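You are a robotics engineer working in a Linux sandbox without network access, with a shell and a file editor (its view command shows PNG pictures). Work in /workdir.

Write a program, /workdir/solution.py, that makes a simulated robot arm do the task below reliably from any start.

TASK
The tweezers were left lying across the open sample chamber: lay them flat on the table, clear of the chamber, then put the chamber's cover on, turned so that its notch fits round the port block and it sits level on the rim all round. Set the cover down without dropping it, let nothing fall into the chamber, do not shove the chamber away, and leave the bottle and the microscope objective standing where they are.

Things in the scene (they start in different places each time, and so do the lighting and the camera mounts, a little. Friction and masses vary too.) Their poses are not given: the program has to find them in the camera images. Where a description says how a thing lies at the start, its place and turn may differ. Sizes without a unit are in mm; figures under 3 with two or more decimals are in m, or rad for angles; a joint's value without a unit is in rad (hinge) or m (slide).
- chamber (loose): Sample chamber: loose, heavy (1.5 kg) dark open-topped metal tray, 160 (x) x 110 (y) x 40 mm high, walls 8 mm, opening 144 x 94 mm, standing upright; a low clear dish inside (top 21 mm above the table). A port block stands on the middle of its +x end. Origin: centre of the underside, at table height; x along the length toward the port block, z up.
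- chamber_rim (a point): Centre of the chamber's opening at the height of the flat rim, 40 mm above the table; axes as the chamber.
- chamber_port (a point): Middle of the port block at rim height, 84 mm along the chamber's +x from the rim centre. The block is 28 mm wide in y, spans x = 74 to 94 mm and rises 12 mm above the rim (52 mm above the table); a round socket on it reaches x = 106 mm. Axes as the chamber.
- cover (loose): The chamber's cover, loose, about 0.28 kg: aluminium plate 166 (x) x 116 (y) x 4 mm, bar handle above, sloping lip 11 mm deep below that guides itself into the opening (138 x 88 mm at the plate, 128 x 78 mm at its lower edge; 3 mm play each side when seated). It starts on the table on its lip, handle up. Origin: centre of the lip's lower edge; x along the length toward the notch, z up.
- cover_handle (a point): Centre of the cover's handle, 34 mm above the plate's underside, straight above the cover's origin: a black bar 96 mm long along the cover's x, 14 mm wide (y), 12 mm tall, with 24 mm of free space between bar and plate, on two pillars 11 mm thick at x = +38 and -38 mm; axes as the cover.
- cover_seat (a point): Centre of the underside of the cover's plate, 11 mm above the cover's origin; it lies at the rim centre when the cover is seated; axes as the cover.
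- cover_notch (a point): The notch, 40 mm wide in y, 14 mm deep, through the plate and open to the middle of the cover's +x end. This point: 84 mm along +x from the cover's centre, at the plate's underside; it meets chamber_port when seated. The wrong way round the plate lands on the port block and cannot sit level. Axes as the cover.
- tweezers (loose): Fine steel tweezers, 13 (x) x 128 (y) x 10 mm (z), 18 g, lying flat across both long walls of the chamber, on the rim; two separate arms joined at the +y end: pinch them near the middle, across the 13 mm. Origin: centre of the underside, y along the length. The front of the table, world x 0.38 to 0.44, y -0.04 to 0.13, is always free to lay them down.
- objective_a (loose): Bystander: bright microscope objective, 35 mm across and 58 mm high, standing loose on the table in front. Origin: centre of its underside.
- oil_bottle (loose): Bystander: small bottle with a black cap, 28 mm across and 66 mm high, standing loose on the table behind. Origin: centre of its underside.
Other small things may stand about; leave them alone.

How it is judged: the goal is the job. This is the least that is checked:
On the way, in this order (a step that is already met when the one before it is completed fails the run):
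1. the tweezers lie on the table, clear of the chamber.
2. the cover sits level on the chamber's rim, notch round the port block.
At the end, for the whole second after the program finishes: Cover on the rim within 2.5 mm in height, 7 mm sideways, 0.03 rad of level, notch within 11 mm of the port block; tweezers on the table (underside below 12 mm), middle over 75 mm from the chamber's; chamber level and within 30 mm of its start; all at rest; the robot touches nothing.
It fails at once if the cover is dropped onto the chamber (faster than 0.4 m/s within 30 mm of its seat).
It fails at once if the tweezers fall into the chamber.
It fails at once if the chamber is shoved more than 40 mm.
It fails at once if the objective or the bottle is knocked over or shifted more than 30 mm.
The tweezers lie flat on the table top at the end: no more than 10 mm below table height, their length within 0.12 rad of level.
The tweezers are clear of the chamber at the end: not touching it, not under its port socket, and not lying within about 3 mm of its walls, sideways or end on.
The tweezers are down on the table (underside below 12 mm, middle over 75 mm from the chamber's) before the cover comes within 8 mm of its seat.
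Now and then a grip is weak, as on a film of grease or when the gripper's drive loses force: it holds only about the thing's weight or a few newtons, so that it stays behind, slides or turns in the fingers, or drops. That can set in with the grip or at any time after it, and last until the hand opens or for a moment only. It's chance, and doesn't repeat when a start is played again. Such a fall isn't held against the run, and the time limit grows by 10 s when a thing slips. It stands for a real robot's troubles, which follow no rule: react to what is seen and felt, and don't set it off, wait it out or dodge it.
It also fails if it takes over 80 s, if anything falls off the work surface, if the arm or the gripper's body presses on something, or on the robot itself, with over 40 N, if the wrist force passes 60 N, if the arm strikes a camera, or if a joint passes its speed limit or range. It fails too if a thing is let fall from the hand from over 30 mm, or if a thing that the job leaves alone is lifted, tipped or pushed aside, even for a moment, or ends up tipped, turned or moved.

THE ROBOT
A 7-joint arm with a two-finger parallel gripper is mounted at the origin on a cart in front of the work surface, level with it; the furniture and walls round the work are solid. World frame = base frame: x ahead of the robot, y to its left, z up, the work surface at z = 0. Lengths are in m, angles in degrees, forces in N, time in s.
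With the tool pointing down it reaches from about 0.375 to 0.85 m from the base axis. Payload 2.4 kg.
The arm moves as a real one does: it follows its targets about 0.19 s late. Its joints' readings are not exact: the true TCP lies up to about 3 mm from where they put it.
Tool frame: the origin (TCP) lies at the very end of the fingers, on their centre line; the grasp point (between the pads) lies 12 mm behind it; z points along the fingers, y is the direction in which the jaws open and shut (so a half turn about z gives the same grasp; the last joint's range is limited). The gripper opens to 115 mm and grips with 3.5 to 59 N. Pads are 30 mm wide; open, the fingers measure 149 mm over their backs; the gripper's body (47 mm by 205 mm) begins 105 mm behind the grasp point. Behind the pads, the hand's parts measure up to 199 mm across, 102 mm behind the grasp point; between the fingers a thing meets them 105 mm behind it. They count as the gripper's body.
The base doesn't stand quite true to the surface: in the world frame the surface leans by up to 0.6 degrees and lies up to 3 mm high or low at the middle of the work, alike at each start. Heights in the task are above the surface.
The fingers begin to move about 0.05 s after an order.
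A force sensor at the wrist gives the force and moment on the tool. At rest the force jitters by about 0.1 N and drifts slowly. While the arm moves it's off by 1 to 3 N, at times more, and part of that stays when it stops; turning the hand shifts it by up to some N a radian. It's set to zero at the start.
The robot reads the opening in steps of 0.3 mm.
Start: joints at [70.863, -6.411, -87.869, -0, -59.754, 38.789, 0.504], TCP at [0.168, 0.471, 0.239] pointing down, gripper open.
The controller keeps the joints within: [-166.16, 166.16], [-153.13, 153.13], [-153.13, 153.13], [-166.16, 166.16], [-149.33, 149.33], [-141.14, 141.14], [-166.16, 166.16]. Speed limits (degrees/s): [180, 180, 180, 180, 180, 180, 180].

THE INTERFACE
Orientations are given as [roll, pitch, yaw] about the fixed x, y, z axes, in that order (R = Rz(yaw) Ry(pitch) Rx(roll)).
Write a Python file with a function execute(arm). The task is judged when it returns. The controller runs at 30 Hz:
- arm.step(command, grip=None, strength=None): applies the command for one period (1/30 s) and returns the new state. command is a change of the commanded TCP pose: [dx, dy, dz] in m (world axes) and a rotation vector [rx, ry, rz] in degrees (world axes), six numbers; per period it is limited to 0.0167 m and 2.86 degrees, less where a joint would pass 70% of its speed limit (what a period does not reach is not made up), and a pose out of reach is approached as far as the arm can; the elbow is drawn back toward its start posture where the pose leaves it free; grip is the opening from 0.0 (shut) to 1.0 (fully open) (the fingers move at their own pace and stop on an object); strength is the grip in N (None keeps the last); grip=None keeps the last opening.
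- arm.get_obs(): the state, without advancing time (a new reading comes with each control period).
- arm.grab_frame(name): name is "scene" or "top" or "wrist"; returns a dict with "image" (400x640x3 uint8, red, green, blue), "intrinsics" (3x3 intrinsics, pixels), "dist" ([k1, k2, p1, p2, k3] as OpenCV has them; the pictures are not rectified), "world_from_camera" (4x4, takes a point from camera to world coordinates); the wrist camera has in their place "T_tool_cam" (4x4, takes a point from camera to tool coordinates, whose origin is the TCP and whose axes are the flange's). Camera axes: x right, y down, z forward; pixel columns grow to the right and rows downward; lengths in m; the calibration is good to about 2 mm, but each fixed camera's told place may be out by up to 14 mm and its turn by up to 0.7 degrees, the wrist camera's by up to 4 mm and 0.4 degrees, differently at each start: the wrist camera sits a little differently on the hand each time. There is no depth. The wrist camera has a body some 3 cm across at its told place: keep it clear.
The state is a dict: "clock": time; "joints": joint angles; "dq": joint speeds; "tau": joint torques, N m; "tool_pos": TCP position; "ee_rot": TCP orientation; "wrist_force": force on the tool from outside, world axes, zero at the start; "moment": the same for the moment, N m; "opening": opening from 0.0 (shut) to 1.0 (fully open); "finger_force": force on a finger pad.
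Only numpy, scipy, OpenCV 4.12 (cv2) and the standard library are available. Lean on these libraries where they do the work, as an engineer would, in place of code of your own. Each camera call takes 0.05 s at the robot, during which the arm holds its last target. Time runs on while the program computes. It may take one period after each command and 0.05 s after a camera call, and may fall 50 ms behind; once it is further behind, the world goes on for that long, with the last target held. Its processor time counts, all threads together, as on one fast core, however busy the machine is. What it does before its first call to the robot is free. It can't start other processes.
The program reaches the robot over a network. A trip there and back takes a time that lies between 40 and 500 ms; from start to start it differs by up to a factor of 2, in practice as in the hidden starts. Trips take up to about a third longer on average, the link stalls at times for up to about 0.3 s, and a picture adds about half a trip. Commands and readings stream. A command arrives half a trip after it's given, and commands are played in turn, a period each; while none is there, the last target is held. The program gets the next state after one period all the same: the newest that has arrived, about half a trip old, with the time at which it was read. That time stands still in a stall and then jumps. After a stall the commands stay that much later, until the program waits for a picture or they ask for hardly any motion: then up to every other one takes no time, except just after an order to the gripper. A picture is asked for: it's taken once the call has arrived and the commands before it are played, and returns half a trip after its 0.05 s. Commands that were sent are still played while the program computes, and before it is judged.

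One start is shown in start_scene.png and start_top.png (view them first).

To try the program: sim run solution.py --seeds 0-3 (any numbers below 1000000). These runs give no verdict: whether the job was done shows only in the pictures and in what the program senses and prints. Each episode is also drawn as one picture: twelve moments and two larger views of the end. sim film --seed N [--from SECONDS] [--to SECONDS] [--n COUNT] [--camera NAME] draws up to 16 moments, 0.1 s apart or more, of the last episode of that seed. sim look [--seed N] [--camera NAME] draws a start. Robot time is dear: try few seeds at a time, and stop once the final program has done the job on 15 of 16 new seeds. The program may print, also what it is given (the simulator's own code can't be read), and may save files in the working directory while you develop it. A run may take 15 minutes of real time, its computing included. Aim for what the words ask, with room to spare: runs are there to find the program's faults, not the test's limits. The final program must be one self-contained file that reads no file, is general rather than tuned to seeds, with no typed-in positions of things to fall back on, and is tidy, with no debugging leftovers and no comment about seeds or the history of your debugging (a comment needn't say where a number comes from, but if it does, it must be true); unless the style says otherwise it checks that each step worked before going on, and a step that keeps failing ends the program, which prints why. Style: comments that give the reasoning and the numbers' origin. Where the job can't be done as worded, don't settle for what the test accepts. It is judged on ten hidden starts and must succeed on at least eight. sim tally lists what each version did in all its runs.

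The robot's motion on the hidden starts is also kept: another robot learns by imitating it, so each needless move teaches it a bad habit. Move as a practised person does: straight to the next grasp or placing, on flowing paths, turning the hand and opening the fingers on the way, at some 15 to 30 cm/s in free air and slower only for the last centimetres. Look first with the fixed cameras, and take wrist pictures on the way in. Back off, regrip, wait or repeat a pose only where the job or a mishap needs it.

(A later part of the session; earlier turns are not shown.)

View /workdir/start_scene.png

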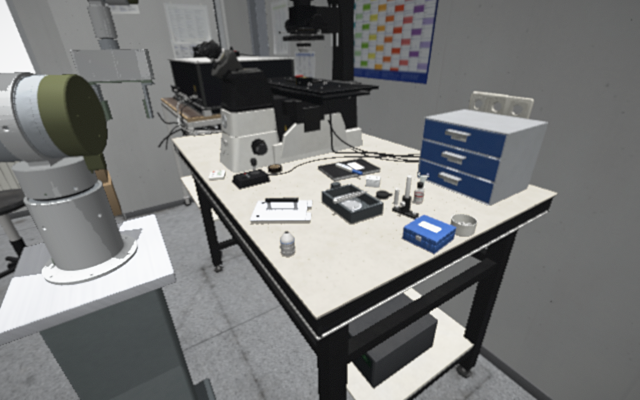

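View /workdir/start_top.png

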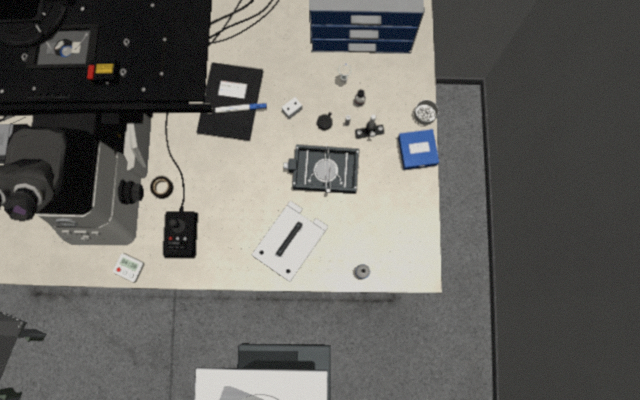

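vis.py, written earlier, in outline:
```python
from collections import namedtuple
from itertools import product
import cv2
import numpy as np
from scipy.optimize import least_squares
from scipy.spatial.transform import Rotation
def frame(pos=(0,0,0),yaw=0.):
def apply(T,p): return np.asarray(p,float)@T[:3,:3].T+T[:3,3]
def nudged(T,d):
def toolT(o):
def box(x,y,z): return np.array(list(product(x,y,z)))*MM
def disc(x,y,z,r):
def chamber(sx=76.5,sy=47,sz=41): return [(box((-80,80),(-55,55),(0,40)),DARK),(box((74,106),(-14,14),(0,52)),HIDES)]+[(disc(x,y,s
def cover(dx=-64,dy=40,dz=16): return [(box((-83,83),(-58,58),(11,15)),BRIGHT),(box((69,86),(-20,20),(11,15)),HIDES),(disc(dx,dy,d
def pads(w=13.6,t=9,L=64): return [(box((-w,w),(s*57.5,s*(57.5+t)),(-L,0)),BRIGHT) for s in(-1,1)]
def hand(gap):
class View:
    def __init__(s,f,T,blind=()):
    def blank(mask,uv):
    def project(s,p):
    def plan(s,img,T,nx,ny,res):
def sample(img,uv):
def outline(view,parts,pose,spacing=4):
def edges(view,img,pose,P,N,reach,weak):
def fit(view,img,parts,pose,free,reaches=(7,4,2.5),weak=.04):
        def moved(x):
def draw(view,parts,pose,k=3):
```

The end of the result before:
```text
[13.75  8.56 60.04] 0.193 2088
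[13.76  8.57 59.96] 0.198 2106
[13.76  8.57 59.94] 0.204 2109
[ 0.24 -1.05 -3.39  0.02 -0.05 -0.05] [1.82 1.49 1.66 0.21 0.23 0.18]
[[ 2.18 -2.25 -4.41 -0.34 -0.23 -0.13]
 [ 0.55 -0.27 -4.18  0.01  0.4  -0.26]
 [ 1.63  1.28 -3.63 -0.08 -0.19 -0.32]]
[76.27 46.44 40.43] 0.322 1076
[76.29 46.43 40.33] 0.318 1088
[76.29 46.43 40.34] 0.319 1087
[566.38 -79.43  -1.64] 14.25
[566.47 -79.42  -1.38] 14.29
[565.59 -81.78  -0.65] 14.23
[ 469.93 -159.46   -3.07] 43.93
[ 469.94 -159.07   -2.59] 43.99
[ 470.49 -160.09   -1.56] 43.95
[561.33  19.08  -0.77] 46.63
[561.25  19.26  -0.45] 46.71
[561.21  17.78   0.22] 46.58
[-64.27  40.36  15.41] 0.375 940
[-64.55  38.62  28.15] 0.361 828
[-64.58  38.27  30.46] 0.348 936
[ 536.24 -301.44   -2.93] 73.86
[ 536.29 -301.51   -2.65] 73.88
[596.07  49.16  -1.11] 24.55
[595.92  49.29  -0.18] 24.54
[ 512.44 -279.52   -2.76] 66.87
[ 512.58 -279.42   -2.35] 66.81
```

```bash
cd /workdir; cat > t4.py <<'E'
from vis import *; import pickle
tops=pickle.load(open('data/tops.pkl','rb')); a=[]
for s in (8,49,35,65):
    f=tops[s]; v=View(f,f['world_from_camera']); im=cv2.resize(v.rgb,None,fx=3,fy=3,interpolation=cv2.INTER_CUBIC)
    cv2.polylines(im,[(v.project(np.array([[.38,-.04,0],[.44,-.04,0],[.44,.13,0],[.38,.13,0]])+[.006,-.002,0])*3+1).astype(np.int32)],True,(255,0,0),1); a.append(im[400:900,560:1040])
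b=[]
for s in (0,7,25):
    P=pickle.load(open(f'data/p1_{s}.pkl','rb'))[0]; f=P[1][1]; o=P[2][2]; v=View(f,f['world_from_camera']); im=cv2.resize(v.rgb,None,fx=4,fy=4,interpolation=cv2.INTER_CUBIC)
    for z in (0,117,200,300):
        cv2.polylines(im,[(v.project(apply(toolT(o),np.array([[-24,-103,-z],[-24,103,-z],[24,103,-z],[24,-103,-z]])*MM))*4+1.5).astype(np.int32)],True,(255,0,0),1)
    for z in (.28,.31): cv2.polylines(im,[(v.project(np.array([[.7,.5,z],[.7,.08,z],[.95,.08,z]]))*4+1.5).astype(np.int32)],False,(255,0,0),1)
    b.append(np.vstack([im[0:560,150:790],im[200:600,1000:1640]]))
cv2.imwrite('m.png',np.vstack([np.hstack(a),np.hstack(b)])[...,::-1])
E
python3 t4.py
```

View /workdir/m.png

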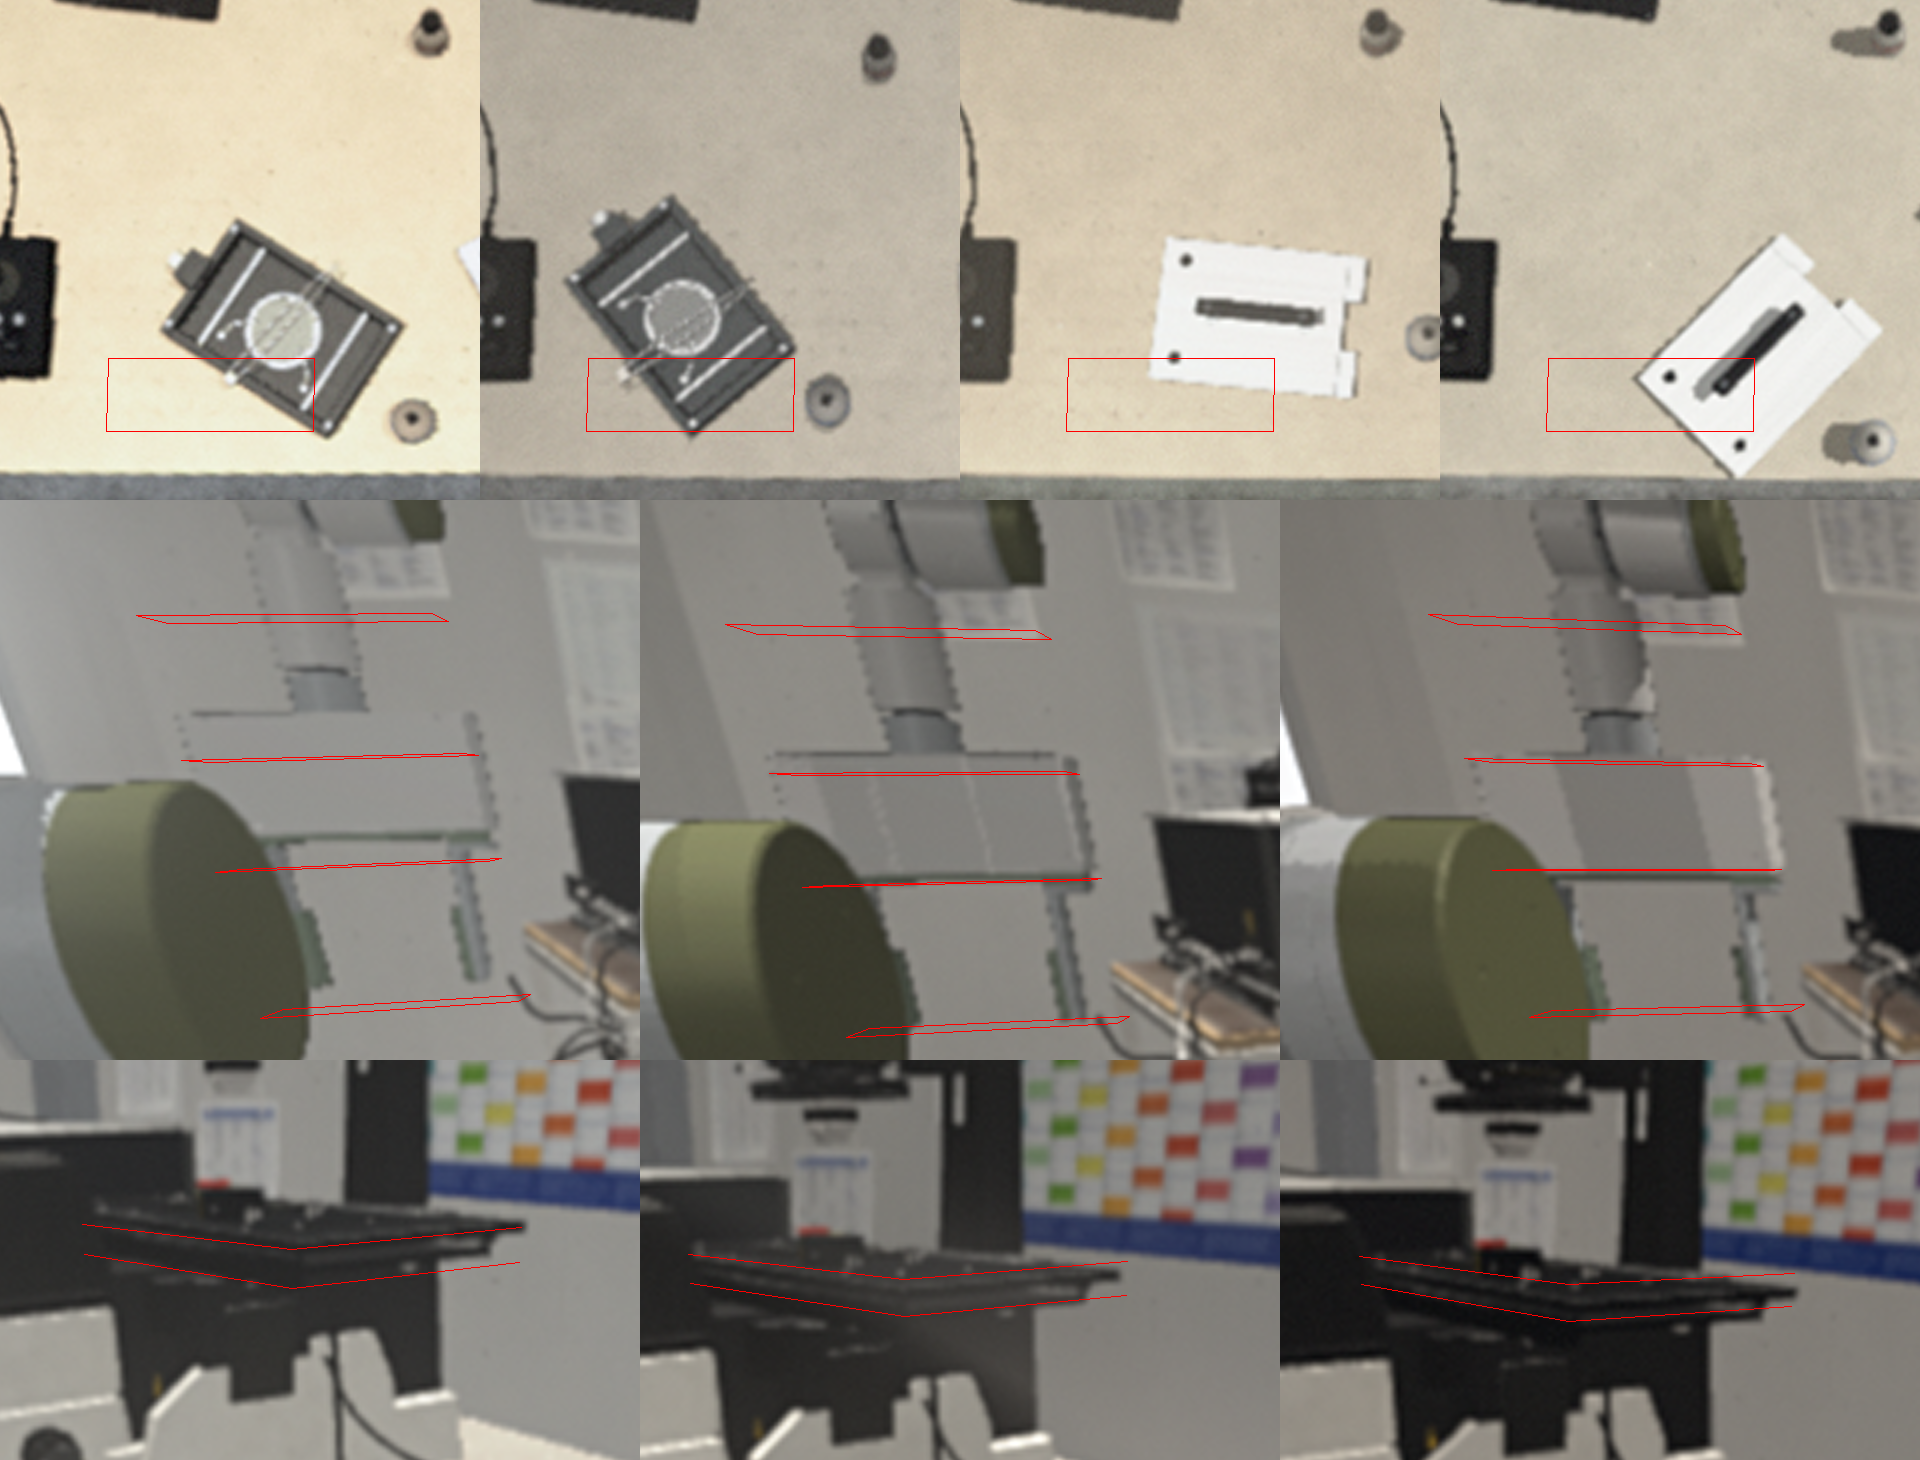

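```bash
cd /workdir; cat > solution.py <<'E'
"""Lay the tweezers on the table, then seat the cover on the sample chamber.

The top camera finds the chamber, the cover and the free table, but is only
good to some 30 mm. So the hand stops once above each thing and fits an outline
model of it in the wrist picture. The cover is measured again in the fingers
before it is seated, and both things are set down by touch. After a slip the
thing is looked for where it left the hand and is picked up again.

Poses of things are 4x4 matrices; a hand pose is [x, y, z, roll, pitch, yaw].
Sizes are the task's unless a comment says that they were measured.
"""
from collections import namedtuple
from itertools import product

import cv2
import numpy as np
from scipy.ndimage import uniform_filter1d
from scipy.optimize import least_squares
from scipy.spatial.transform import Rotation

MM = 1e-3
PERIOD = 1 / 30
ATTEMPTS = 4                # per step, before the program gives up


class Failure(Exception):
    """A step cannot be completed; the message says why."""


# ----------------------------------------------------------------- geometry

def frame(position=(0, 0, 0), angles=(0, 0, 0)):
    pose = np.eye(4)
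    pose[:3, :3] = Rotation.from_euler("xyz", angles, degrees=True).as_matrix()
    pose[:3, 3] = position
    return pose


def level(position, yaw=0.0):
    return frame(position, (0, 0, yaw))


def apply(pose, points):
    return np.asarray(points, float) @ pose[:3, :3].T + pose[:3, 3]


def yaw_of(pose):
    return np.degrees(np.arctan2(pose[1, 0], pose[0, 0]))


def tilt_of(pose):
    return np.degrees(np.arccos(min(1.0, abs(pose[2, 2]))))


def wrap(angle):
    return (angle + 180) % 360 - 180


def box(x, y, z):
    """Corners, in m, of a box given by its ranges in mm."""
    return np.array(list(product(x, y, z))) * MM


def disc(x, y, z, radius):
    turn = np.linspace(0, 2 * np.pi, 12, endpoint=False)
    return np.c_[x + radius * np.cos(turn), y + radius * np.sin(turn), np.full(12, z)] * MM


# ------------------------------------------------------------------- models

RIM = 40 * MM               # above the chamber's origin
LIP = 11 * MM               # plate's underside above the cover's origin
BAR_TOP = 51 * MM           # above the cover's origin
FULL_OPENING = 115 * MM

# An outline model is a list of convex parts, each darker or brighter than what
# lies round it, or merely in the way. Later parts hide earlier ones. The
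# screws, the dots and the pads were measured in wrist pictures.
DARK, HIDES, BRIGHT = -1, 0, 1
CHAMBER_PARTS = [
    (box((-80, 80), (-55, 55), (0, 40)), DARK),
    (box((74, 106), (-14, 14), (0, 52)), HIDES),
    (box((74, 94), (-14, 14), (52,)), DARK),
    *[(disc(x, y, 40.4, 2.6), BRIGHT) for x, y in product((-76.3, 76.3), (-46.4, 46.4))]]
COVER_PARTS = [
    (box((-83, 83), (-58, 58), (11, 15)), BRIGHT),
    (box((69, 86), (-20, 20), (11, 15)), HIDES),
    *[(disc(-64.3, y, 15.5, 5), DARK) for y in (-40.3, 40.3)],
    (box((-48, 48), (-7, 7), (39, 51)), DARK)]
OPEN_PADS = [(box((-13.8, 13.8), (side * 57.5, side * 66.1), (-63, -3)), BRIGHT)
             for side in (-1, 1)]


def hand_parts(gap):
    """What the hand hides from its own camera: fingers, slides and body."""
    half = gap / MM / 2
    return [*[box((-16, 16), (side * half, side * (half + 18)), (-117, 0)) for side in (-1, 1)],
            box((-28, 30), (-105, 105), (-117, -112)),
            box((-25, 30), (-105, 105), (-170, -117))]


def chamber_shade(x, y):
    """Rough brightness from above (x, y in mm): rods, dish, port, tray, table."""
    return np.select([(abs(abs(x) - 52) < 2.5) & (abs(y) < 44), np.hypot(x, y) < 29,
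                      (abs(x - 84) < 10) & (abs(y) < 14), (abs(x) < 80) & (abs(y) < 55),
                      (abs(x) < 95) & (abs(y) < 66)], [1.0, 1.0, -1.0, -0.8, 0.8])


def handle_shade(x, y):
    """The black bar on the bright plate, the cover's surest mark in any light."""
    return np.select([(abs(x) < 48) & (abs(y) < 7), (abs(x) < 60) & (abs(y) < 30)], [-1.3, 0.25])


GRID = 2.5 * MM             # of the plan views; about one top-camera pixel
YAW_STEP = 5


def templates(shade, size):
    """The shading at every YAW_STEP of a full turn, drawn 3x oversampled."""
    axis = (np.arange(3 * size) - (3 * size - 1) / 2) * GRID / MM / 3
    x, y = np.meshgrid(axis, axis)
    turns = np.radians(np.arange(0, 360, YAW_STEP))
    return [cv2.resize(shade(c * x + s * y, c * y - s * x).astype(np.float32), (size, size),
                       interpolation=cv2.INTER_AREA) for c, s in zip(np.cos(turns), np.sin(turns))]


# `channel` is the colour in which the thing differs most from the beige table;
# `height` is that of the plane in which its templates lie.
Model = namedtuple("Model", "parts channel templates height")
CHAMBER = Model(CHAMBER_PARTS, 0, templates(chamber_shade, 93), RIM)
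COVER = Model(COVER_PARTS, 2, templates(handle_shade, 55), BAR_TOP)


def tweezer_template():
    """The two arms at 1 px per mm, their spread as measured in wrist pictures."""
    y = np.arange(-62, 55)
    spread = np.interp(y, (-64, -46, -10, 15, 55), (1.3, 2.9, 5.0, 5.4, 4.0))
    arms = np.zeros((129, 15), np.float32)
    arms[y + 64] = np.maximum(0, 1 - abs(abs(np.arange(-7, 8)) - spread[:, None]))
    return arms / arms.sum()


TWEEZER_ARMS = tweezer_template()


# ------------------------------------------------------------------- vision

class View:
    """A picture and the pose of its camera; `blind` bodies are masked out."""

    def __init__(self, shot, pose, blind=()):
        self.rgb = shot["image"].astype(np.float32) + 15    # keeps ratios sane in black
        self.lens = shot["intrinsics"], shot["dist"]
        self.eye = pose[:3, 3]
        self.to_camera = np.linalg.inv(pose)
        self.seen = np.ones(self.rgb.shape[:2], np.uint8)
        for corners in blind:
            blank(self.seen, self.project(corners))

    def channel(self, index):
        return np.ascontiguousarray(self.rgb[..., index])

    def project(self, points):
        return cv2.projectPoints(apply(self.to_camera, points), np.zeros(3), np.zeros(3),
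                                 *self.lens)[0][:, 0]

    def plan(self, image, plane, size, grid):
        """`image` as a map of the xy plane of `plane`: columns x, rows y."""
        to_plane = np.array([[grid, 0, -grid * (size[0] - 1) / 2],
                             [0, grid, -grid * (size[1] - 1) / 2], [0, 0, 1]])
        to_ray = (self.to_camera @ plane)[:3, [0, 1, 3]] @ to_plane
        maps = cv2.initUndistortRectifyMap(*self.lens, np.linalg.inv(to_ray), np.eye(3),
                                           size, cv2.CV_32FC1)
        return cv2.remap(image, *maps, cv2.INTER_LINEAR, borderMode=cv2.BORDER_REPLICATE)

    def slide(self, point, height):
        """The point at `height` that looks the same as `point` from here."""
        return self.eye + (point - self.eye) * (height - self.eye[2]) / (point[2] - self.eye[2])


def blank(mask, pixels):
    hull = cv2.convexHull(np.clip(pixels, -2000, 2000).round().astype(np.int32))
    cv2.fillConvexPoly(mask, hull, 0)
    cv2.polylines(mask, [hull], True, 0, 5)


def sample(image, pixels):
    grid = pixels.astype(np.float32).reshape(len(pixels), -1, 2)
    return cv2.remap(image, grid, None, cv2.INTER_LINEAR).reshape(pixels.shape[:-1])


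def outline(view, parts, pose):
    """Visible silhouette points (model frame) and their dark-to-bright image normals."""
    seen, points, normals = view.seen.copy(), [], []
    for corners, tone in reversed(parts):
        pixels = view.project(apply(pose, corners))
        if tone != HIDES:
            hull = cv2.convexHull(pixels.astype(np.float32), returnPoints=False)[:, 0]
            sides = np.roll(pixels[hull], -1, 0) - pixels[hull]
            lengths = np.hypot(*sides.T)
            counts = np.ceil(lengths / 4).astype(int)       # a point every 4 px
            along = np.vstack([np.linspace(corners[a], corners[b], 2 * n + 1)[1::2]
                               for a, b, n in zip(hull, np.roll(hull, -1), counts)])
            inward = np.repeat(sides[:, ::-1] * (-1, 1) / lengths[:, None], counts, 0)
            visible = sample(seen, view.project(apply(pose, along))) > 0
            points.append(along[visible])
            normals.append(tone * inward[visible])
        blank(seen, pixels)
    return np.vstack(points), np.vstack(normals)


def nearest_edges(image, pixels, normals, reach):
    """Sub-pixel rising edge along each normal, and whether there is one."""
    offsets = np.arange(-reach - 1, reach + 1.1, 0.5)
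    profile = sample(image, pixels[:, None] + offsets[:, None] * normals[:, None])
    # Relative contrast is the same in light and in shadow; 4 % is above the noise.
    rise = (profile[:, 4:] - profile[:, :-4]) / (profile.mean(1, keepdims=True) + 1e-6)
    before, at, after, offsets = rise[:, :-2], rise[:, 1:-1], rise[:, 2:], offsets[3:-3]
    peak = (at >= before) & (at > after) & (at > 0.04)
    merit = peak * np.sqrt(abs(at)) * np.exp(-0.5 * (offsets / reach) ** 2)
    best = np.arange(len(pixels)), merit.argmax(1)
    bend = np.minimum(before[best] - 2 * at[best] + after[best], -1e-9)
    shift = offsets[best[1]] + 0.25 * (before[best] - after[best]) / bend
    return pixels + shift[:, None] * normals, peak.any(1)


FLAT, UPRIGHT, FREE = [0, 1, 5], [0, 1, 2, 5], [0, 1, 2, 3, 4, 5]    # of x y z rx ry rz
Fit = namedtuple("Fit", "pose support")
TRUSTED = 0.55              # share of an outline that must lie on picture edges


def fit_outline(view, image, parts, pose, axes, reaches=(7, 4, 2.5)):
    """Move `pose` along its own `axes` until the outline lies on the picture's edges."""

    def moved(steps):
        change = np.zeros(6)
        change[axes] = steps
        shift = np.eye(4)
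        shift[:3, 3] = change[:3] * MM
        shift[:3, :3] = cv2.Rodrigues(change[3:] * 0.01)[0]     # 1 mm at 100 mm
        return pose @ shift

    def misfit(steps):
        pixels = view.project(apply(moved(steps), points[found]))
        return ((pixels - edges[found]) * normals[found]).sum(1)

    for reach in reaches:
        points, normals = outline(view, parts, pose)
        if len(points) < 40:
            return Fit(pose, 0.0)
        edges, found = nearest_edges(image, view.project(apply(pose, points)), normals, reach)
        if found.sum() < 20:
            return Fit(pose, 0.0)
        # The Cauchy loss lets shadow edges and clutter go unheeded.
        result = least_squares(misfit, np.zeros(len(axes)), loss="cauchy", f_scale=reach / 5,
                               max_nfev=12, ftol=1e-3)
        pose = moved(result.x)
    return Fit(pose, np.sum(abs(result.fun) < 1) / len(points))


def best_fit(fits):
    return max(fits, key=lambda fit: fit.support)


def matches(view, model, guess, reach, swing, count):
    """The `count` best template matches within `reach` (x, y) and `swing` of `guess`.

    Both things look nearly the same after a half turn, so each match is
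    returned both ways round and the outline fit decides.
    """
    cells = np.round(np.array(reach) / GRID).astype(int)
    plane = level(guess[:3, 3] + (0, 0, model.height))
    size = tuple((2 * cells + len(model.templates[0])).tolist())
    plan = view.plan(np.sqrt(view.channel(1)), plane, size, GRID)
    yaws = [yaw for yaw in range(0, 360, YAW_STEP) if abs(wrap(yaw - yaw_of(guess))) <= swing]
    scores = np.array([cv2.matchTemplate(plan, model.templates[yaw // YAW_STEP],
                                         cv2.TM_CCOEFF_NORMED) for yaw in yaws])
    top, poses = scores.max(0), []
    for _ in range(count):
        column, row = cv2.minMaxLoc(top)[3]
        position = guess[:3, 3] + np.r_[((column, row) - cells) * GRID, 0]
        yaw = yaws[scores[:, row, column].argmax()]
        poses += [level(position, yaw), level(position, yaw + 180)]
        cv2.circle(top, (column, row), 12, -1, -1)
    return poses


# The part of the table that the hand can reach pointing down, measured in the
# top picture: centre and half sizes.
BENCH, BENCH_HALF = level((0.555, -0.13, 0)), (0.17, 0.27)


def survey(view, model, name):
    """Find a thing standing anywhere on the bench in the top picture."""
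    image = view.channel(model.channel)
    fit = best_fit(fit_outline(view, image, model.parts, pose, FLAT, (3, 2))
                   for pose in matches(view, model, BENCH, BENCH_HALF, 180, 2))
    if fit.support < 0.4:   # less than TRUSTED, as the small marks blur at this distance
        raise Failure(f"the top camera does not show the {name}")
    return fit.pose


def find_chamber(view, guess):
    """The chamber in a wrist picture; 40 mm covers the top camera's error."""
    image = view.channel(CHAMBER.channel)
    return best_fit(fit_outline(view, image, CHAMBER.parts, pose, UPRIGHT)
                    for pose in matches(view, CHAMBER, guess, (0.04, 0.04), 10, 1))


def find_cover(view, guess, fallen):
    """The cover in a wrist picture. A fallen one may lie far off, raised and askew."""
    image = view.channel(COVER.channel)
    if not fallen:
        return best_fit(fit_outline(view, image, COVER.parts, pose, UPRIGHT)
                        for pose in matches(view, COVER, guess, (0.03, 0.03), 15, 1))
    fits = []
    for pose in matches(view, COVER, guess, (0.14, 0.14), 90, 3):
        for height in (0.0, 0.02, 0.04):    # from the table up to the chamber's rim
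            bar = view.slide(pose[:3, 3] + (0, 0, BAR_TOP), height + BAR_TOP)
            start = level(bar - (0, 0, BAR_TOP), yaw_of(pose))
            fits.append(fit_outline(view, image, COVER.parts, start, UPRIGHT, (9, 5)))
        if best_fit(fits).support > 0.8:
            break
    upright = sorted(fits, key=lambda fit: -fit.support)[:3]
    return best_fit(fit_outline(view, image, COVER.parts, fit.pose, FREE, (14, 10, 7, 4, 2.5))
                    for fit in upright)


def find_held_cover(view, expected):
    """The cover in the fingers, where it can slide down and swing about the jaws' axis."""
    image = view.channel(COVER.channel)
    fit = fit_outline(view, image, COVER.parts, expected, UPRIGHT)
    if fit.support > 0.8:
        return fit
    bar = frame((0, 0, 45 * MM))
    starts = [expected @ bar @ frame((0, 0, -drop), (0, swing, 0)) @ np.linalg.inv(bar)
              for drop, swing in product((0.0, 0.012, 0.024), (0, -12, 12))]
    swung = best_fit(fit_outline(view, image, COVER.parts, start, [0, 1, 2, 4, 5], (10, 6, 4, 2.5))
                     for start in starts)
    return swung if swung.support > fit.support + 0.05 else fit


TWEEZERS_SEEN = 0.45        # share of the arms that must show as thin lines


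def find_tweezers(view, guess, reach, swing):
    """The tweezers' two thin arms, in the plane of `guess`, within `reach` and `swing`.

    Steel shows brighter or darker than what is behind it, so a line of either
    sign counts; and since a line counts at most 1, one strong line cannot pass
    for two.
    """
    cells = round(reach / MM)
    size = (2 * cells + TWEEZER_ARMS.shape[1], 2 * cells + TWEEZER_ARMS.shape[0])
    light, seen = np.log(view.channel(1)), view.seen.astype(np.float32)
    best = Fit(guess, 0.0)
    for turn in np.arange(-swing, swing + 1, 2):
        plane = guess @ level((0, 0, 7 * MM), turn)     # what shows of them is the upper part
        plan = cv2.blur(view.plan(light, plane, size, MM), (1, 5))
        left, right = plan - np.roll(plan, 2, 1), plan - np.roll(plan, -2, 1)
        line = np.maximum(np.minimum(left, right), -np.maximum(left, right))
        visible = view.plan(seen, plane, size, MM)
        line = np.clip(line / 0.05, 0, 1) * visible
        for flip, arms in ((0, TWEEZER_ARMS), (180, TWEEZER_ARMS[::-1].copy())):
            share = np.maximum(cv2.matchTemplate(visible, arms, cv2.TM_CCORR), 0.6)
            _, score, _, cell = cv2.minMaxLoc(cv2.matchTemplate(line, arms, cv2.TM_CCORR) / share)
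            if score > best.support:
                offset = np.r_[(np.array(cell) - cells) * MM, -7 * MM]
                best = Fit(plane @ level(offset, flip), score)
    return best


def bare_table(view, size):
    """Mask of the bench, at GRID, where the top picture shows smooth table colour."""
    plan = np.log(cv2.GaussianBlur(view.plan(view.rgb, BENCH, size, GRID), (0, 0), 0.8))
    odd = plan - np.median(plan.reshape(-1, 3), 0)
    rough = cv2.morphologyEx(plan, cv2.MORPH_GRADIENT, np.ones((3, 3))).max(2)
    return (rough < 0.07) & (np.ptp(odd, axis=2) < 0.1) & (odd[..., 1] > -0.6)


# ------------------------------------------------------------------- motion

SPEED, ACCELERATION = 0.28, 0.7
# A degree counts as 3.5 mm of path: SPEED is then 80 deg/s, within the 86 allowed.
METRIC = np.array([1, 1, 1, 3.5 * MM, 3.5 * MM, 3.5 * MM])
WRIST_RANGE = 164           # of the last joint, 2 degrees inside its limit

# The microscope's stage overhangs the far left of the bench. Its near corner
# and its underside (z = 0.275) were triangulated from the fixed cameras. The
# hand stands 0.21 tall, so it only passes below with the TCP under STAGE_DUCK.
STAGE_CORNER, STAGE_DUCK = np.array([0.695, 0.075]), 0.065
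HAND_RIM = np.array([*product((-24, 24), (-103, -50, 0, 50, 103)), (-95, -25), (-95, 25)]) * MM


def from_stage(xy):
    """Horizontal vector from the stage to each point; zero beneath it."""
    return np.minimum(xy - STAGE_CORNER, 0)


def headroom(path):
    """Highest TCP at each pose of `path` that keeps the hand off the stage."""
    turns = Rotation.from_euler("z", path[:, 5:], degrees=True).as_matrix()[:, :2, :2]
    rim = path[:, None, :2] + HAND_RIM @ turns.transpose(0, 2, 1)
    return STAGE_DUCK + 2.5 * np.linalg.norm(from_stage(rim), axis=2).min(1)


def straight_yaw(xy):
    """The yaw of the hand, pointing down at `xy`, with its last joint at zero."""
    xy = np.asarray(xy)
    return np.degrees(np.arctan2(xy[..., 1], xy[..., 0])) + 180


def within_range(yaw, xy):
    return straight_yaw(xy) + np.clip(yaw - straight_yaw(xy), -WRIST_RANGE, WRIST_RANGE)


def nearest_yaw(yaw, xy, present):
    """Of the half turns of `yaw` that the wrist can reach at `xy`, the nearest."""
    options = yaw % 180 + np.array([-180, 0, 180, 360])
    options = options[abs(options - straight_yaw(xy)) <= WRIST_RANGE]
    return options[abs(options - present).argmin()]


def pointing_down(position, yaw):
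    return np.r_[position, 180, 0, yaw]


def hand_pose(tool, yaw):
    """The matrix `tool` as a hand pose, its yaw unwrapped to lie near `yaw`."""
    angles = Rotation.from_matrix(tool[:3, :3]).as_euler("xyz", degrees=True)
    return np.r_[tool[:3, 3], angles[0] % 360, angles[1], yaw + wrap(angles[2] - yaw)]


def raised(pose, height):
    return np.r_[pose[:2], max(height, pose[2]), pose[3:]]


def hovering(xy, height, yaw):
    """A place to look from: within reach, and far enough from the stage to turn in."""
    xy = np.array(xy) * max(1.0, 0.39 / np.hypot(*xy))
    while np.linalg.norm(from_stage(xy)) < 0.13:
        xy -= (0.004, 0.002)
    return pointing_down((*xy, height), within_range(yaw, xy))


def flowing_path(poses, blend):
    """Dense path along `poses`, each corner cut by an arc that starts `blend` before it."""
    corners = np.array(poses) * METRIC
    corners = corners[np.r_[True, np.linalg.norm(np.diff(corners, axis=0), axis=1) > 1e-5]]
    t, pieces = np.linspace(0, 1, 20)[:, None], [corners[:1]]
    for before, corner, after in zip(corners, corners[1:], corners[2:]):
        a, b = (corner + (end - corner) * min(0.5, blend / np.linalg.norm(end - corner))
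                for end in (before, after))
        pieces.append((1 - t) ** 2 * a + 2 * t * (1 - t) * corner + t ** 2 * b)
    path = resampled(np.vstack([*pieces, corners[-1:]]))[0] / METRIC
    path[1:, 2] = np.minimum(path[:, 2], headroom(path))[1:]
    return path


def resampled(points):
    """`points` at even steps of at most 1 mm, and the distance along them."""
    travel = np.r_[0, np.linalg.norm(np.diff(points, axis=0), axis=1).cumsum()]
    even = np.linspace(0, travel[-1], int(travel[-1] / MM) + 4)
    return np.column_stack([np.interp(even, travel, axis) for axis in points.T]), even


def timed(path, creep_length, creep_speed):
    """One pose per period: as fast as SPEED and ACCELERATION allow, creeping at the end."""
    points, travel = resampled(path * METRIC)
    step = travel[1]
    if step < 1e-6:
        return path[-1:]
    bend = np.linalg.norm(np.diff(points, 2, axis=0), axis=1) / step ** 2
    bend = uniform_filter1d(np.pad(bend, 1), 9)
    limit = np.minimum(SPEED ** 2, 2 * ACCELERATION / np.maximum(bend, 1e-6))
    limit[travel > travel[-1] - creep_length] = creep_speed ** 2
    limit[[0, -1]] = 0
    # The square of the speed may change by 2 a per metre, forwards and backwards.
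    ramp = 2 * ACCELERATION * travel
    limit = np.minimum.accumulate(limit - ramp) + ramp
    limit = np.minimum.accumulate((limit + ramp)[::-1])[::-1] - ramp
    speed = np.sqrt(np.maximum(limit, 0))
    clock = np.r_[0, (2 * step / (speed[1:] + speed[:-1])).cumsum()]
    ticks = np.arange(0, clock[-1] + 3 * PERIOD, PERIOD)
    poses = np.column_stack([np.interp(ticks, clock, axis) for axis in points.T])
    return uniform_filter1d(poses, 5, axis=0, mode="nearest") / METRIC     # softens the jerk


class Hand:
    """The arm, gripper and wrist camera, driven by absolute poses."""

    def __init__(self, arm):
        self.arm = arm
        self.state = arm.get_obs()
        self.pose = hand_pose(self.tool, straight_yaw(self.state["tool_pos"]))
        self.forces = [self.state["wrist_force"][2]]
        self.mount = self.delay = None

    @property
    def tool(self):
        return frame(self.state["tool_pos"], self.state["ee_rot"])

    @property
    def gap(self):
        return self.state["opening"] * FULL_OPENING

    def empty(self):
        """Both things are 10 mm or more across, so 5 mm means nothing is held."""
        return self.gap < 5 * MM

    def step(self, pose, gap=None, strength=None):
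        now, then = (Rotation.from_euler("xyz", p[3:], degrees=True) for p in (self.pose, pose))
        command = np.r_[pose[:3] - self.pose[:3], (then * now.inv()).as_rotvec(degrees=True)]
        self.state = self.arm.step(command, None if gap is None else gap / FULL_OPENING, strength)
        self.pose = np.array(pose)
        self.forces.append(self.state["wrist_force"][2])

    def hold(self, seconds, until=lambda: False):
        for _ in range(round(seconds / PERIOD)):
            if until():
                return
            self.step(self.pose)

    def glide(self, poses, gap=None, blend=0.03, creep=(0.0, 0.0), stop=lambda: False):
        """Move through `poses` without halting; False if `stop` cut the move short."""
        for pose in timed(flowing_path([self.pose, *poses], blend), *creep):
            self.step(pose, gap)
            gap = None
            if stop():
                return False
        return True

    def calibrate(self):
        """Correct the camera's told mount (4 mm out) on the open fingers' green pads."""
        asked = self.arm.get_obs()["clock"]
        shot = self.arm.grab_frame("wrist")
        self.delay = self.arm.get_obs()["clock"] - asked    # a generous round trip
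        view = View(shot, shot["T_tool_cam"])
        red, green, blue = cv2.split(view.rgb)
        greenness = cv2.GaussianBlur((2 * green / (red + blue)) ** 2, (0, 0), 0.8)
        fit = fit_outline(view, greenness, OPEN_PADS, np.eye(4), FREE, (9, 4, 2.5))
        if fit.support < TRUSTED:
            raise Failure("the wrist camera does not show the finger pads")
        self.mount = np.linalg.inv(fit.pose) @ shot["T_tool_cam"]

    def look(self, blind=()):
        """A wrist picture. The arm trails its target by 0.19 s, so let it arrive first."""
        self.hold(0.2)
        self.hold(0.2, until=lambda: abs(self.state["dq"]).max() < 1.5)
        shot = self.arm.grab_frame("wrist")
        self.state = self.arm.get_obs()
        tool = self.tool
        # Commands are relative; at rest the reading shows where they have led.
        self.pose = hand_pose(tool, self.pose[5])
        return View(shot, tool @ self.mount,
                    [apply(tool, part) for part in (*hand_parts(self.gap), *blind)])

    def grasp(self, pose, above, gap, strength):
        """Come straight down on `pose` from the height `above` and shut the fingers."""
        rest = np.median(self.forces[-5:])
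        # 15 N is far above the sensor's error in motion and well under the 60 N limit.
        if not self.glide([raised(pose, above), pose], gap, creep=(0.012, 0.05),
                          stop=lambda: self.forces[-1] - rest > 15):
            self.glide([raised(self.pose, self.state["tool_pos"][2] + 0.02)])
            return False
        self.hold(0.1)
        self.step(self.pose, 0.0, strength)
        self.hold(1.5 + self.delay,
                  until=lambda: self.empty() or self.state["finger_force"] > 0.7 * strength)
        return 5 * MM < self.gap < 20 * MM

    def set_down(self, poses, doubt):
        """Carry along `poses` and feel for the surface within `doubt` of the last one.

        Returns whether it was felt. The creep is slower the later the readings
        come, so that the target runs only some 3 mm past the touch.
        """
        goal, rest = poses[-1], []

        def touching():
            height = self.state["tool_pos"][2] - goal[2]
            if np.linalg.norm(self.state["tool_pos"][:2] - goal[:2]) > 0.015 or height > 0.025:
                rest[:] = [np.median(self.forces[-12:])]    # the sensor's offset drifts
                return False
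            # On the way down a thing may brush something and slide into place.
            push = np.mean(self.forces[-2:]) - (rest[0] if rest else before)
            return push > (4 if height < doubt else 15)

        def stop():
            return self.empty() or touching()

        before = np.median(self.forces[-12:])
        speed = np.clip(3 * MM / self.delay, 0.006, 0.015)
        if self.glide([*poses[:-1], goal - (0, 0, doubt + 2 * MM, 0, 0, 0)], stop=stop,
                      creep=(2 * doubt + 2 * MM, speed)):
            self.hold(0.3 + self.delay, until=stop)
        felt = touching() and not self.empty()
        if felt:    # take the overshoot back, or the fingers would lunge when they open
            self.step(np.r_[self.pose[:2], self.state["tool_pos"][2], self.pose[3:]])
        return felt

    def release(self, gap):
        self.step(self.pose, gap)
        self.hold(0.2)


# ------------------------------------------------------------------ the job

LOOK_HEIGHT = 0.12          # the whole chamber shows between the open fingers
SEARCH_HEIGHT = 0.16
CLEAR_HEIGHT = 0.09         # a carried thing's underside; the bottle stands 0.066
COVER_GRIP = 22 * MM        # fingertips 7 mm above the plate, leaving the bar room to slide


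def outside(pose, x_range, y_range, points):
    """Horizontal distance of `points` from a rectangle (mm) in the frame `pose`."""
    local = apply(np.linalg.inv(pose), points)[..., :2]
    low, high = np.array([x_range, y_range]).T * MM
    return np.linalg.norm(local - np.clip(local, low, high), axis=-1)


class Job:
    def __init__(self, arm):
        self.hand = Hand(arm)
        shot = arm.grab_frame("top")
        self.top = View(shot, shot["world_from_camera"])
        self.hand.calibrate()
        self.chamber = survey(self.top, CHAMBER, "chamber")
        self.cover = survey(self.top, COVER, "cover")
        self.top_error = np.zeros(3)

    def say(self, text):
        print(f"{self.hand.state['clock']:5.1f} s  {text}")

    # What is known of the scene

    def from_chamber(self, points):
        return np.minimum(outside(self.chamber, (-80, 80), (-55, 55), points),
                          outside(self.chamber, (74, 106), (-14, 14), points))

    def from_cover(self, points):
        return outside(self.cover, (-83, 83), (-58, 58), points)

    def ground(self, points):
        """Height of whatever lies under each point: dish, floor, rim, bar, plate or table."""
        return self.chamber[2, 3] + MM * np.select(
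            [outside(self.chamber, (0, 0), (0, 0), points) < 29 * MM,
             outside(self.chamber, (-72, 72), (-47, 47), points) == 0,
             self.from_chamber(points) == 0,
             outside(self.cover, (-48, 48), (-7, 7), points) == 0,
             self.from_cover(points) == 0], [21, 8, 40, 51, 15])

    def at_rest(self, tweezers):
        """How the tweezers lie at this place and yaw: the lowest line over their supports."""
        along = np.linspace(-0.06, 0.06, 41)
        flat = level(tweezers[:3, 3], yaw_of(tweezers))
        heights = self.ground(apply(flat, np.outer(along, (0, 1, 0))))
        slopes = np.radians(np.arange(-30, 31))
        middles = (heights - np.outer(np.tan(slopes), along)).max(1)
        best = np.argmin(middles + 1e-4 * abs(slopes))      # of equals, the most level
        return frame((*flat[:2, 3], middles[best]), (np.degrees(slopes[best]), 0, yaw_of(flat)))

    def laid_clear(self, tweezers):
        """On the table, with over 8 mm between them and the chamber, and off the cover."""
        middle = apply(tweezers, np.outer(np.linspace(-0.064, 0.064, 17), (0, 1, 0)))
        return self.from_chamber(middle).min() > 15 * MM and self.from_cover(middle).min() > 0

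    def free_spot(self):
        """Where to lay the tweezers: bare table, little out of the way to the cover.

        The chamber or the cover can stand on the strip along the table's front,
        so the spot is chosen from the top picture.
        """
        cells = np.round(np.array(BENCH_HALF) / GRID).astype(int) + 30
        x, y = np.meshgrid(*(np.arange(-n, n + 1) * GRID for n in cells))
        points = apply(BENCH, np.dstack([x, y, 0 * x])) + self.top_error
        bare = bare_table(self.top, x.shape[::-1]).astype(np.uint8)
        room = np.minimum.reduce([cv2.distanceTransform(bare, cv2.DIST_L2, 5) * GRID,
                                  self.from_chamber(points) - 0.01, self.from_cover(points)])
        here, xy = self.hand.pose, points[..., :2]
        usable = ((abs(x) < BENCH_HALF[0]) & (abs(y) < BENCH_HALF[1])
                  & (np.linalg.norm(xy, axis=2) > 0.395)
                  & (np.linalg.norm(from_stage(xy), axis=2) > 0.13))
        out = np.linalg.norm(xy - here[:2], axis=2)
        on = np.linalg.norm(xy - self.cover[:2, 3], axis=2)
        options = []
        for yaw in here[5] + np.arange(-90, 91, 15):
            footprint = np.zeros((57, 57), np.uint8)
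            for size in ((130, 14), (30, 64)):      # the tweezers; the opened fingers' backs
                corners = cv2.boxPoints(((28, 28), tuple(np.array(size) * MM / GRID), yaw))
                cv2.fillConvexPoly(footprint, corners.round().astype(np.int32), 1)
            margin = cv2.erode(room.astype(np.float32), footprint)
            turns = np.array([yaw - here[5], wrap(2 * (yaw_of(self.cover) - yaw)) / 2]) * METRIC[5]
            # The carry counts most; a margin under 30 mm is worth a long detour.
            cost = (1.5 * np.hypot(out, turns[0]) + np.hypot(on, turns[1])
                    + 20 * np.maximum(0, 0.03 - margin))
            cost[~usable | (margin < 0.008) | (abs(yaw - straight_yaw(xy)) > WRIST_RANGE)] = np.inf
            best = np.unravel_index(cost.argmin(), cost.shape)
            options.append((cost[best], pointing_down((*xy[best], self.chamber[2, 3]), yaw)))
        cost, spot = min(options, key=lambda option: option[0])
        if np.isinf(cost):
            raise Failure("no free place on the table for the tweezers")
        return spot

    # The tweezers

    def approach_chamber(self):
        """Go over the chamber, jaws along its length, and measure it."""
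        hand, seen = self.hand, self.chamber
        yaw = nearest_yaw(yaw_of(seen) + 90, seen[:2, 3], hand.pose[5])
        # 25 mm to the side keeps the fingers out of the picture's middle.
        xy = apply(level(seen[:3, 3], yaw), (0.025, 0, 0))[:2]
        hover = hovering(xy, LOOK_HEIGHT, yaw)
        # Swing round the base at the start's radius, wide of the microscope.
        bearing = np.radians(25)
        via = (hand.pose + hover) / 2
        via[:3] = 0.44 * np.cos(bearing), 0.44 * np.sin(bearing), 0.19
        via[5] = np.interp(np.linalg.norm(via[:2] - hand.pose[:2]),
                           (0, np.linalg.norm(np.diff([hand.pose[:2], via[:2], hover[:2]], axis=0),
                                              axis=1).sum()), (hand.pose[5], yaw))
        hand.glide([via, hover], blend=0.3)
        for _ in range(ATTEMPTS):
            view = hand.look()
            fit = find_chamber(view, seen)
            if fit.support > TRUSTED:
                break
        else:
            raise Failure("the wrist camera does not show the chamber")
        self.chamber = fit.pose
        self.top_error = fit.pose[:3, 3] - seen[:3, 3]
        self.cover = level(self.top_error) @ self.cover
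        self.say(f"chamber found, outline {fit.support:.0%}")
        return view

    def search_tweezers(self, xy):
        """Look down on `xy` and find the tweezers at any turn, on whatever holds them."""
        hand = self.hand
        for shift in ((0, 0), (0.06, 0), (-0.06, 0)):
            eye = apply(level((*xy, 0), hand.pose[5]), (0.03 + shift[0], 0, 0))[:2]
            hand.glide([raised(hand.pose, CLEAR_HEIGHT), hovering(eye, LOOK_HEIGHT, hand.pose[5])],
                       FULL_OPENING)
            view = hand.look()
            fit = find_tweezers(view, level((*xy, 0.02)), 0.12, 90)
            # The height is unknown; take the one at which they would really lie.
            places = [level(view.slide(fit.pose[:3, 3], height), yaw_of(fit.pose))
                      for height in np.arange(0, 0.046, 0.005)]
            place = min(places, key=lambda p: abs(self.at_rest(p)[2, 3] - p[2, 3]))
            fit = find_tweezers(view, self.at_rest(place), 0.012, 6)
            if fit.support > TWEEZERS_SEEN:
                return self.at_rest(fit.pose)
        raise Failure("the tweezers are nowhere to be seen")

    def carry_tweezers(self, tweezers):
        """Pick them up and lay them down; True if they are then seen lying there."""
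        hand = self.hand
        yaw = nearest_yaw(yaw_of(tweezers) + 90, tweezers[:2, 3], hand.pose[5])
        # Fingertips level with their underside, so that they are laid and not dropped.
        half_turn = wrap(yaw - yaw_of(tweezers))
        grip = hand_pose(tweezers @ frame(angles=(180, 0, half_turn)), yaw)
        if not hand.grasp(grip, grip[2] + 0.04, 32 * MM, 15):
            return False
        spot = self.free_spot()
        # The table's lean of 0.6 degrees adds 1 mm of doubt per 0.1 m.
        doubt = 2 * MM + 0.01 * np.linalg.norm(spot[:2] - self.chamber[:2, 3])
        felt = hand.set_down([raised(grip, CLEAR_HEIGHT), raised(spot, CLEAR_HEIGHT), spot], doubt)
        if hand.empty():
            return False
        self.say(f"tweezers set down {(hand.pose[2] - spot[2]) / MM:+.1f} mm from the expected "
                 f"height, touch {'felt' if felt else 'not felt'}")
        hand.release(30 * MM)
        fit = find_tweezers(hand.look(), level(spot[:3], spot[5] + 90), 0.015, 6)
        return fit.support > TWEEZERS_SEEN and self.laid_clear(fit.pose)

    def clear_tweezers(self):
        view = self.approach_chamber()
        fit = find_tweezers(view, self.chamber @ frame((0, 0, RIM)), 0.05, 30)
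        tweezers = (fit.pose if fit.support > TWEEZERS_SEEN
                    else self.search_tweezers(self.chamber[:2, 3]))
        for _ in range(ATTEMPTS):
            if self.carry_tweezers(tweezers):
                break
            self.say("the tweezers are not where they should be; looking for them")
            tweezers = self.search_tweezers(self.hand.state["tool_pos"][:2])
            if self.laid_clear(tweezers):
                break
        else:
            raise Failure("the tweezers could not be laid on the table")
        self.say("the tweezers lie on the table, clear of the chamber")

    # The cover

    @property
    def seat(self):
        return self.chamber @ frame((0, 0, RIM - LIP))

    def cover_yaws(self):
        """Hand yaws for picking and for seating that need the least turning.

        When no pair lies within the wrist's range, the pick is the part that
        gives: the shutting jaws then turn the cover by the few degrees missing.
        """
        options = []
        for half, whole in product(range(-2, 4), (-1, 0, 1)):
            pick = yaw_of(self.cover) + 180 * half
            place = pick + wrap(yaw_of(self.chamber) - yaw_of(self.cover)) + 360 * whole
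            if abs(place - straight_yaw(self.chamber[:2, 3])) <= WRIST_RANGE:
                reached = within_range(pick, self.cover[:2, 3])
                cost = abs(pick - self.hand.pose[5]) + abs(place - pick) + 200 * abs(reached - pick)
                options.append((cost, pick, place))
        return min(options)[1:]

    def locate_cover(self, view, fallen):
        fit = find_cover(view, self.cover, fallen)
        if fit.support < TRUSTED and not fallen:
            fit = find_cover(view, self.cover, True)
        if fit.support > TRUSTED:
            self.cover = fit.pose
        return fit.support > TRUSTED

    def approach_cover(self, fallen):
        """Go over the cover and measure it."""
        hand = self.hand
        for height in (LOOK_HEIGHT + self.cover[2, 3] / 2, SEARCH_HEIGHT, SEARCH_HEIGHT + 0.04):
            yaw = hand.pose[5] if fallen else self.cover_yaws()[0]
            hover = hovering(self.cover[:2, 3], height, yaw)
            hand.glide([raised(hand.pose, CLEAR_HEIGHT + 0.01), hover], 50 * MM)
            if self.locate_cover(hand.look(), fallen):
                return
        raise Failure("the wrist camera does not show the cover")

    def seated(self):
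        """Within the task's limits; the height has the camera's 1 mm allowed for."""
        error = np.linalg.inv(self.seat) @ self.cover
        self.say(f"cover from its seat: {np.round(error[:3, 3] / MM, 1)} mm, "
                 f"tilt {tilt_of(error):.1f}, turn {yaw_of(error):.1f} degrees")
        return (np.hypot(*error[:2, 3]) < 7 * MM and abs(error[2, 3]) < 3.5 * MM
                and tilt_of(error) < 2.5 and abs(yaw_of(error)) < 5)

    def carry_cover(self, remeasure):
        """Pick the cover up and set it on the chamber; False if it got away."""
        hand = self.hand
        pick, place = self.cover_yaws()
        half_turn = wrap(pick - yaw_of(self.cover))
        in_cover = frame((0, 0, COVER_GRIP), (180, 0, half_turn))
        grip = hand_pose(self.cover @ in_cover, pick)
        grip[5] = within_range(grip[5], grip[:2])
        if not hand.grasp(grip, grip[2] + 0.06, 50 * MM, 40):
            return False

        held = np.linalg.inv(in_cover)      # the cover in the tool frame
        height = CLEAR_HEIGHT + COVER_GRIP
        # After a mishap, stop short so that the chamber shows beyond the cover.
        xy = apply(level(self.seat[:3, 3], place), (0.1 * remeasure, 0, 0))[:2]
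        hover = hovering(xy, height, place)
        if hand.glide([raised(grip, height), hover], blend=0.025, stop=hand.empty):
            view = hand.look()
            fit = find_held_cover(view, hand.tool @ held)
            if fit.support > TRUSTED and not hand.empty():
                held = np.linalg.inv(hand.tool) @ fit.pose
                if remeasure:
                    blank(view.seen, view.project(apply(fit.pose, COVER.parts[0][0])))
                    chamber = find_chamber(view, self.chamber)
                    if chamber.support > TRUSTED:
                        self.chamber = chamber.pose
        if not hand.empty():
            goal = hand_pose(self.seat @ np.linalg.inv(held), place)
            # Over the seat 28 mm up, the lip is above both the rim and the port block.
            felt = hand.set_down([raised(goal, goal[2] + 0.028), goal], 2 * MM)
        if hand.empty():
            self.cover = level((*hand.state["tool_pos"][:2], 0), yaw_of(hand.tool @ held))
            return False
        self.say(f"cover set down {(hand.pose[2] - goal[2]) / MM:+.1f} mm from the expected "
                 f"height, touch {'felt' if felt else 'not felt'}")
        hand.release(50 * MM)
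        self.cover = self.seat
        return True

    def close_chamber(self):
        self.approach_cover(fallen=False)
        for attempt in range(ATTEMPTS):
            placed = self.carry_cover(remeasure=attempt > 0)
            if not placed:
                self.say("the cover is not in the fingers; looking for it")
            self.approach_cover(fallen=True)
            if self.seated():
                self.say("the cover sits on the rim, its notch round the port block")
                return
        raise Failure("the cover could not be seated")


def execute(arm):
    try:
        job = Job(arm)
        job.clear_tweezers()
        job.close_chamber()
    except Failure as failure:
        print(f"Stopped: {failure}.")
E
cat > t5.py <<'E'
import pickle,time,numpy as np,cv2,solution as S
from solution import *
np.set_printoptions(precision=3,suppress=True,linewidth=200)
tops=pickle.load(open('data/tops.pkl','rb')); ims=[]
class H: pass
for s,f in tops.items():
    v=View(f,f['world_from_camera']); t=time.time(); out=[]
    for m in (CHAMBER,COVER):
        fs=[fit_outline(v,v.channel(m.channel),m.parts,p,FLAT,(3,2)) for p in matches(v,m,BENCH,BENCH_HALF,180,2)]
        out.append(best_fit(fs).pose); print(s,np.array([x.support for x in fs]).round(2),out[-1][:2,3],round(yaw_of(out[-1])),end=' | ')
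    t1=time.time()-t;j=Job.__new__(Job); j.top=v;j.chamber,j.cover=out;j.top_error=np.zeros(3);j.hand=H();j.hand.pose=pointing_down(out[0][:3,3],nearest_yaw(yaw_of(out[0])+90,out[0][:2,3],250))
    t=time.time();sp=j.free_spot(); print(round(t1,2),round(time.time()-t,2))
    im=cv2.resize(f['image'],None,fx=1,fy=1)
    for p in out: a,b=v.project(apply(p,[[0,0,.02],[.12,0,.02]])).round().astype(int).tolist(); cv2.line(im,a,b,(255,0,0),1)
    a,b=v.project(apply(level(sp[:3],sp[5]),[[-.064,0,0],[.064,0,0]])).round().astype(int).tolist(); cv2.line(im,a,b,(0,0,255),3)
    ims.append(im[110:300,190:450])
cv2.imwrite('m.png',np.vstack([np.hstack(ims[k*7:k*7+7]) for k in range(10)])[...,::-1])
E
OMP_NUM_THREADS=1 python3 t5.py
```

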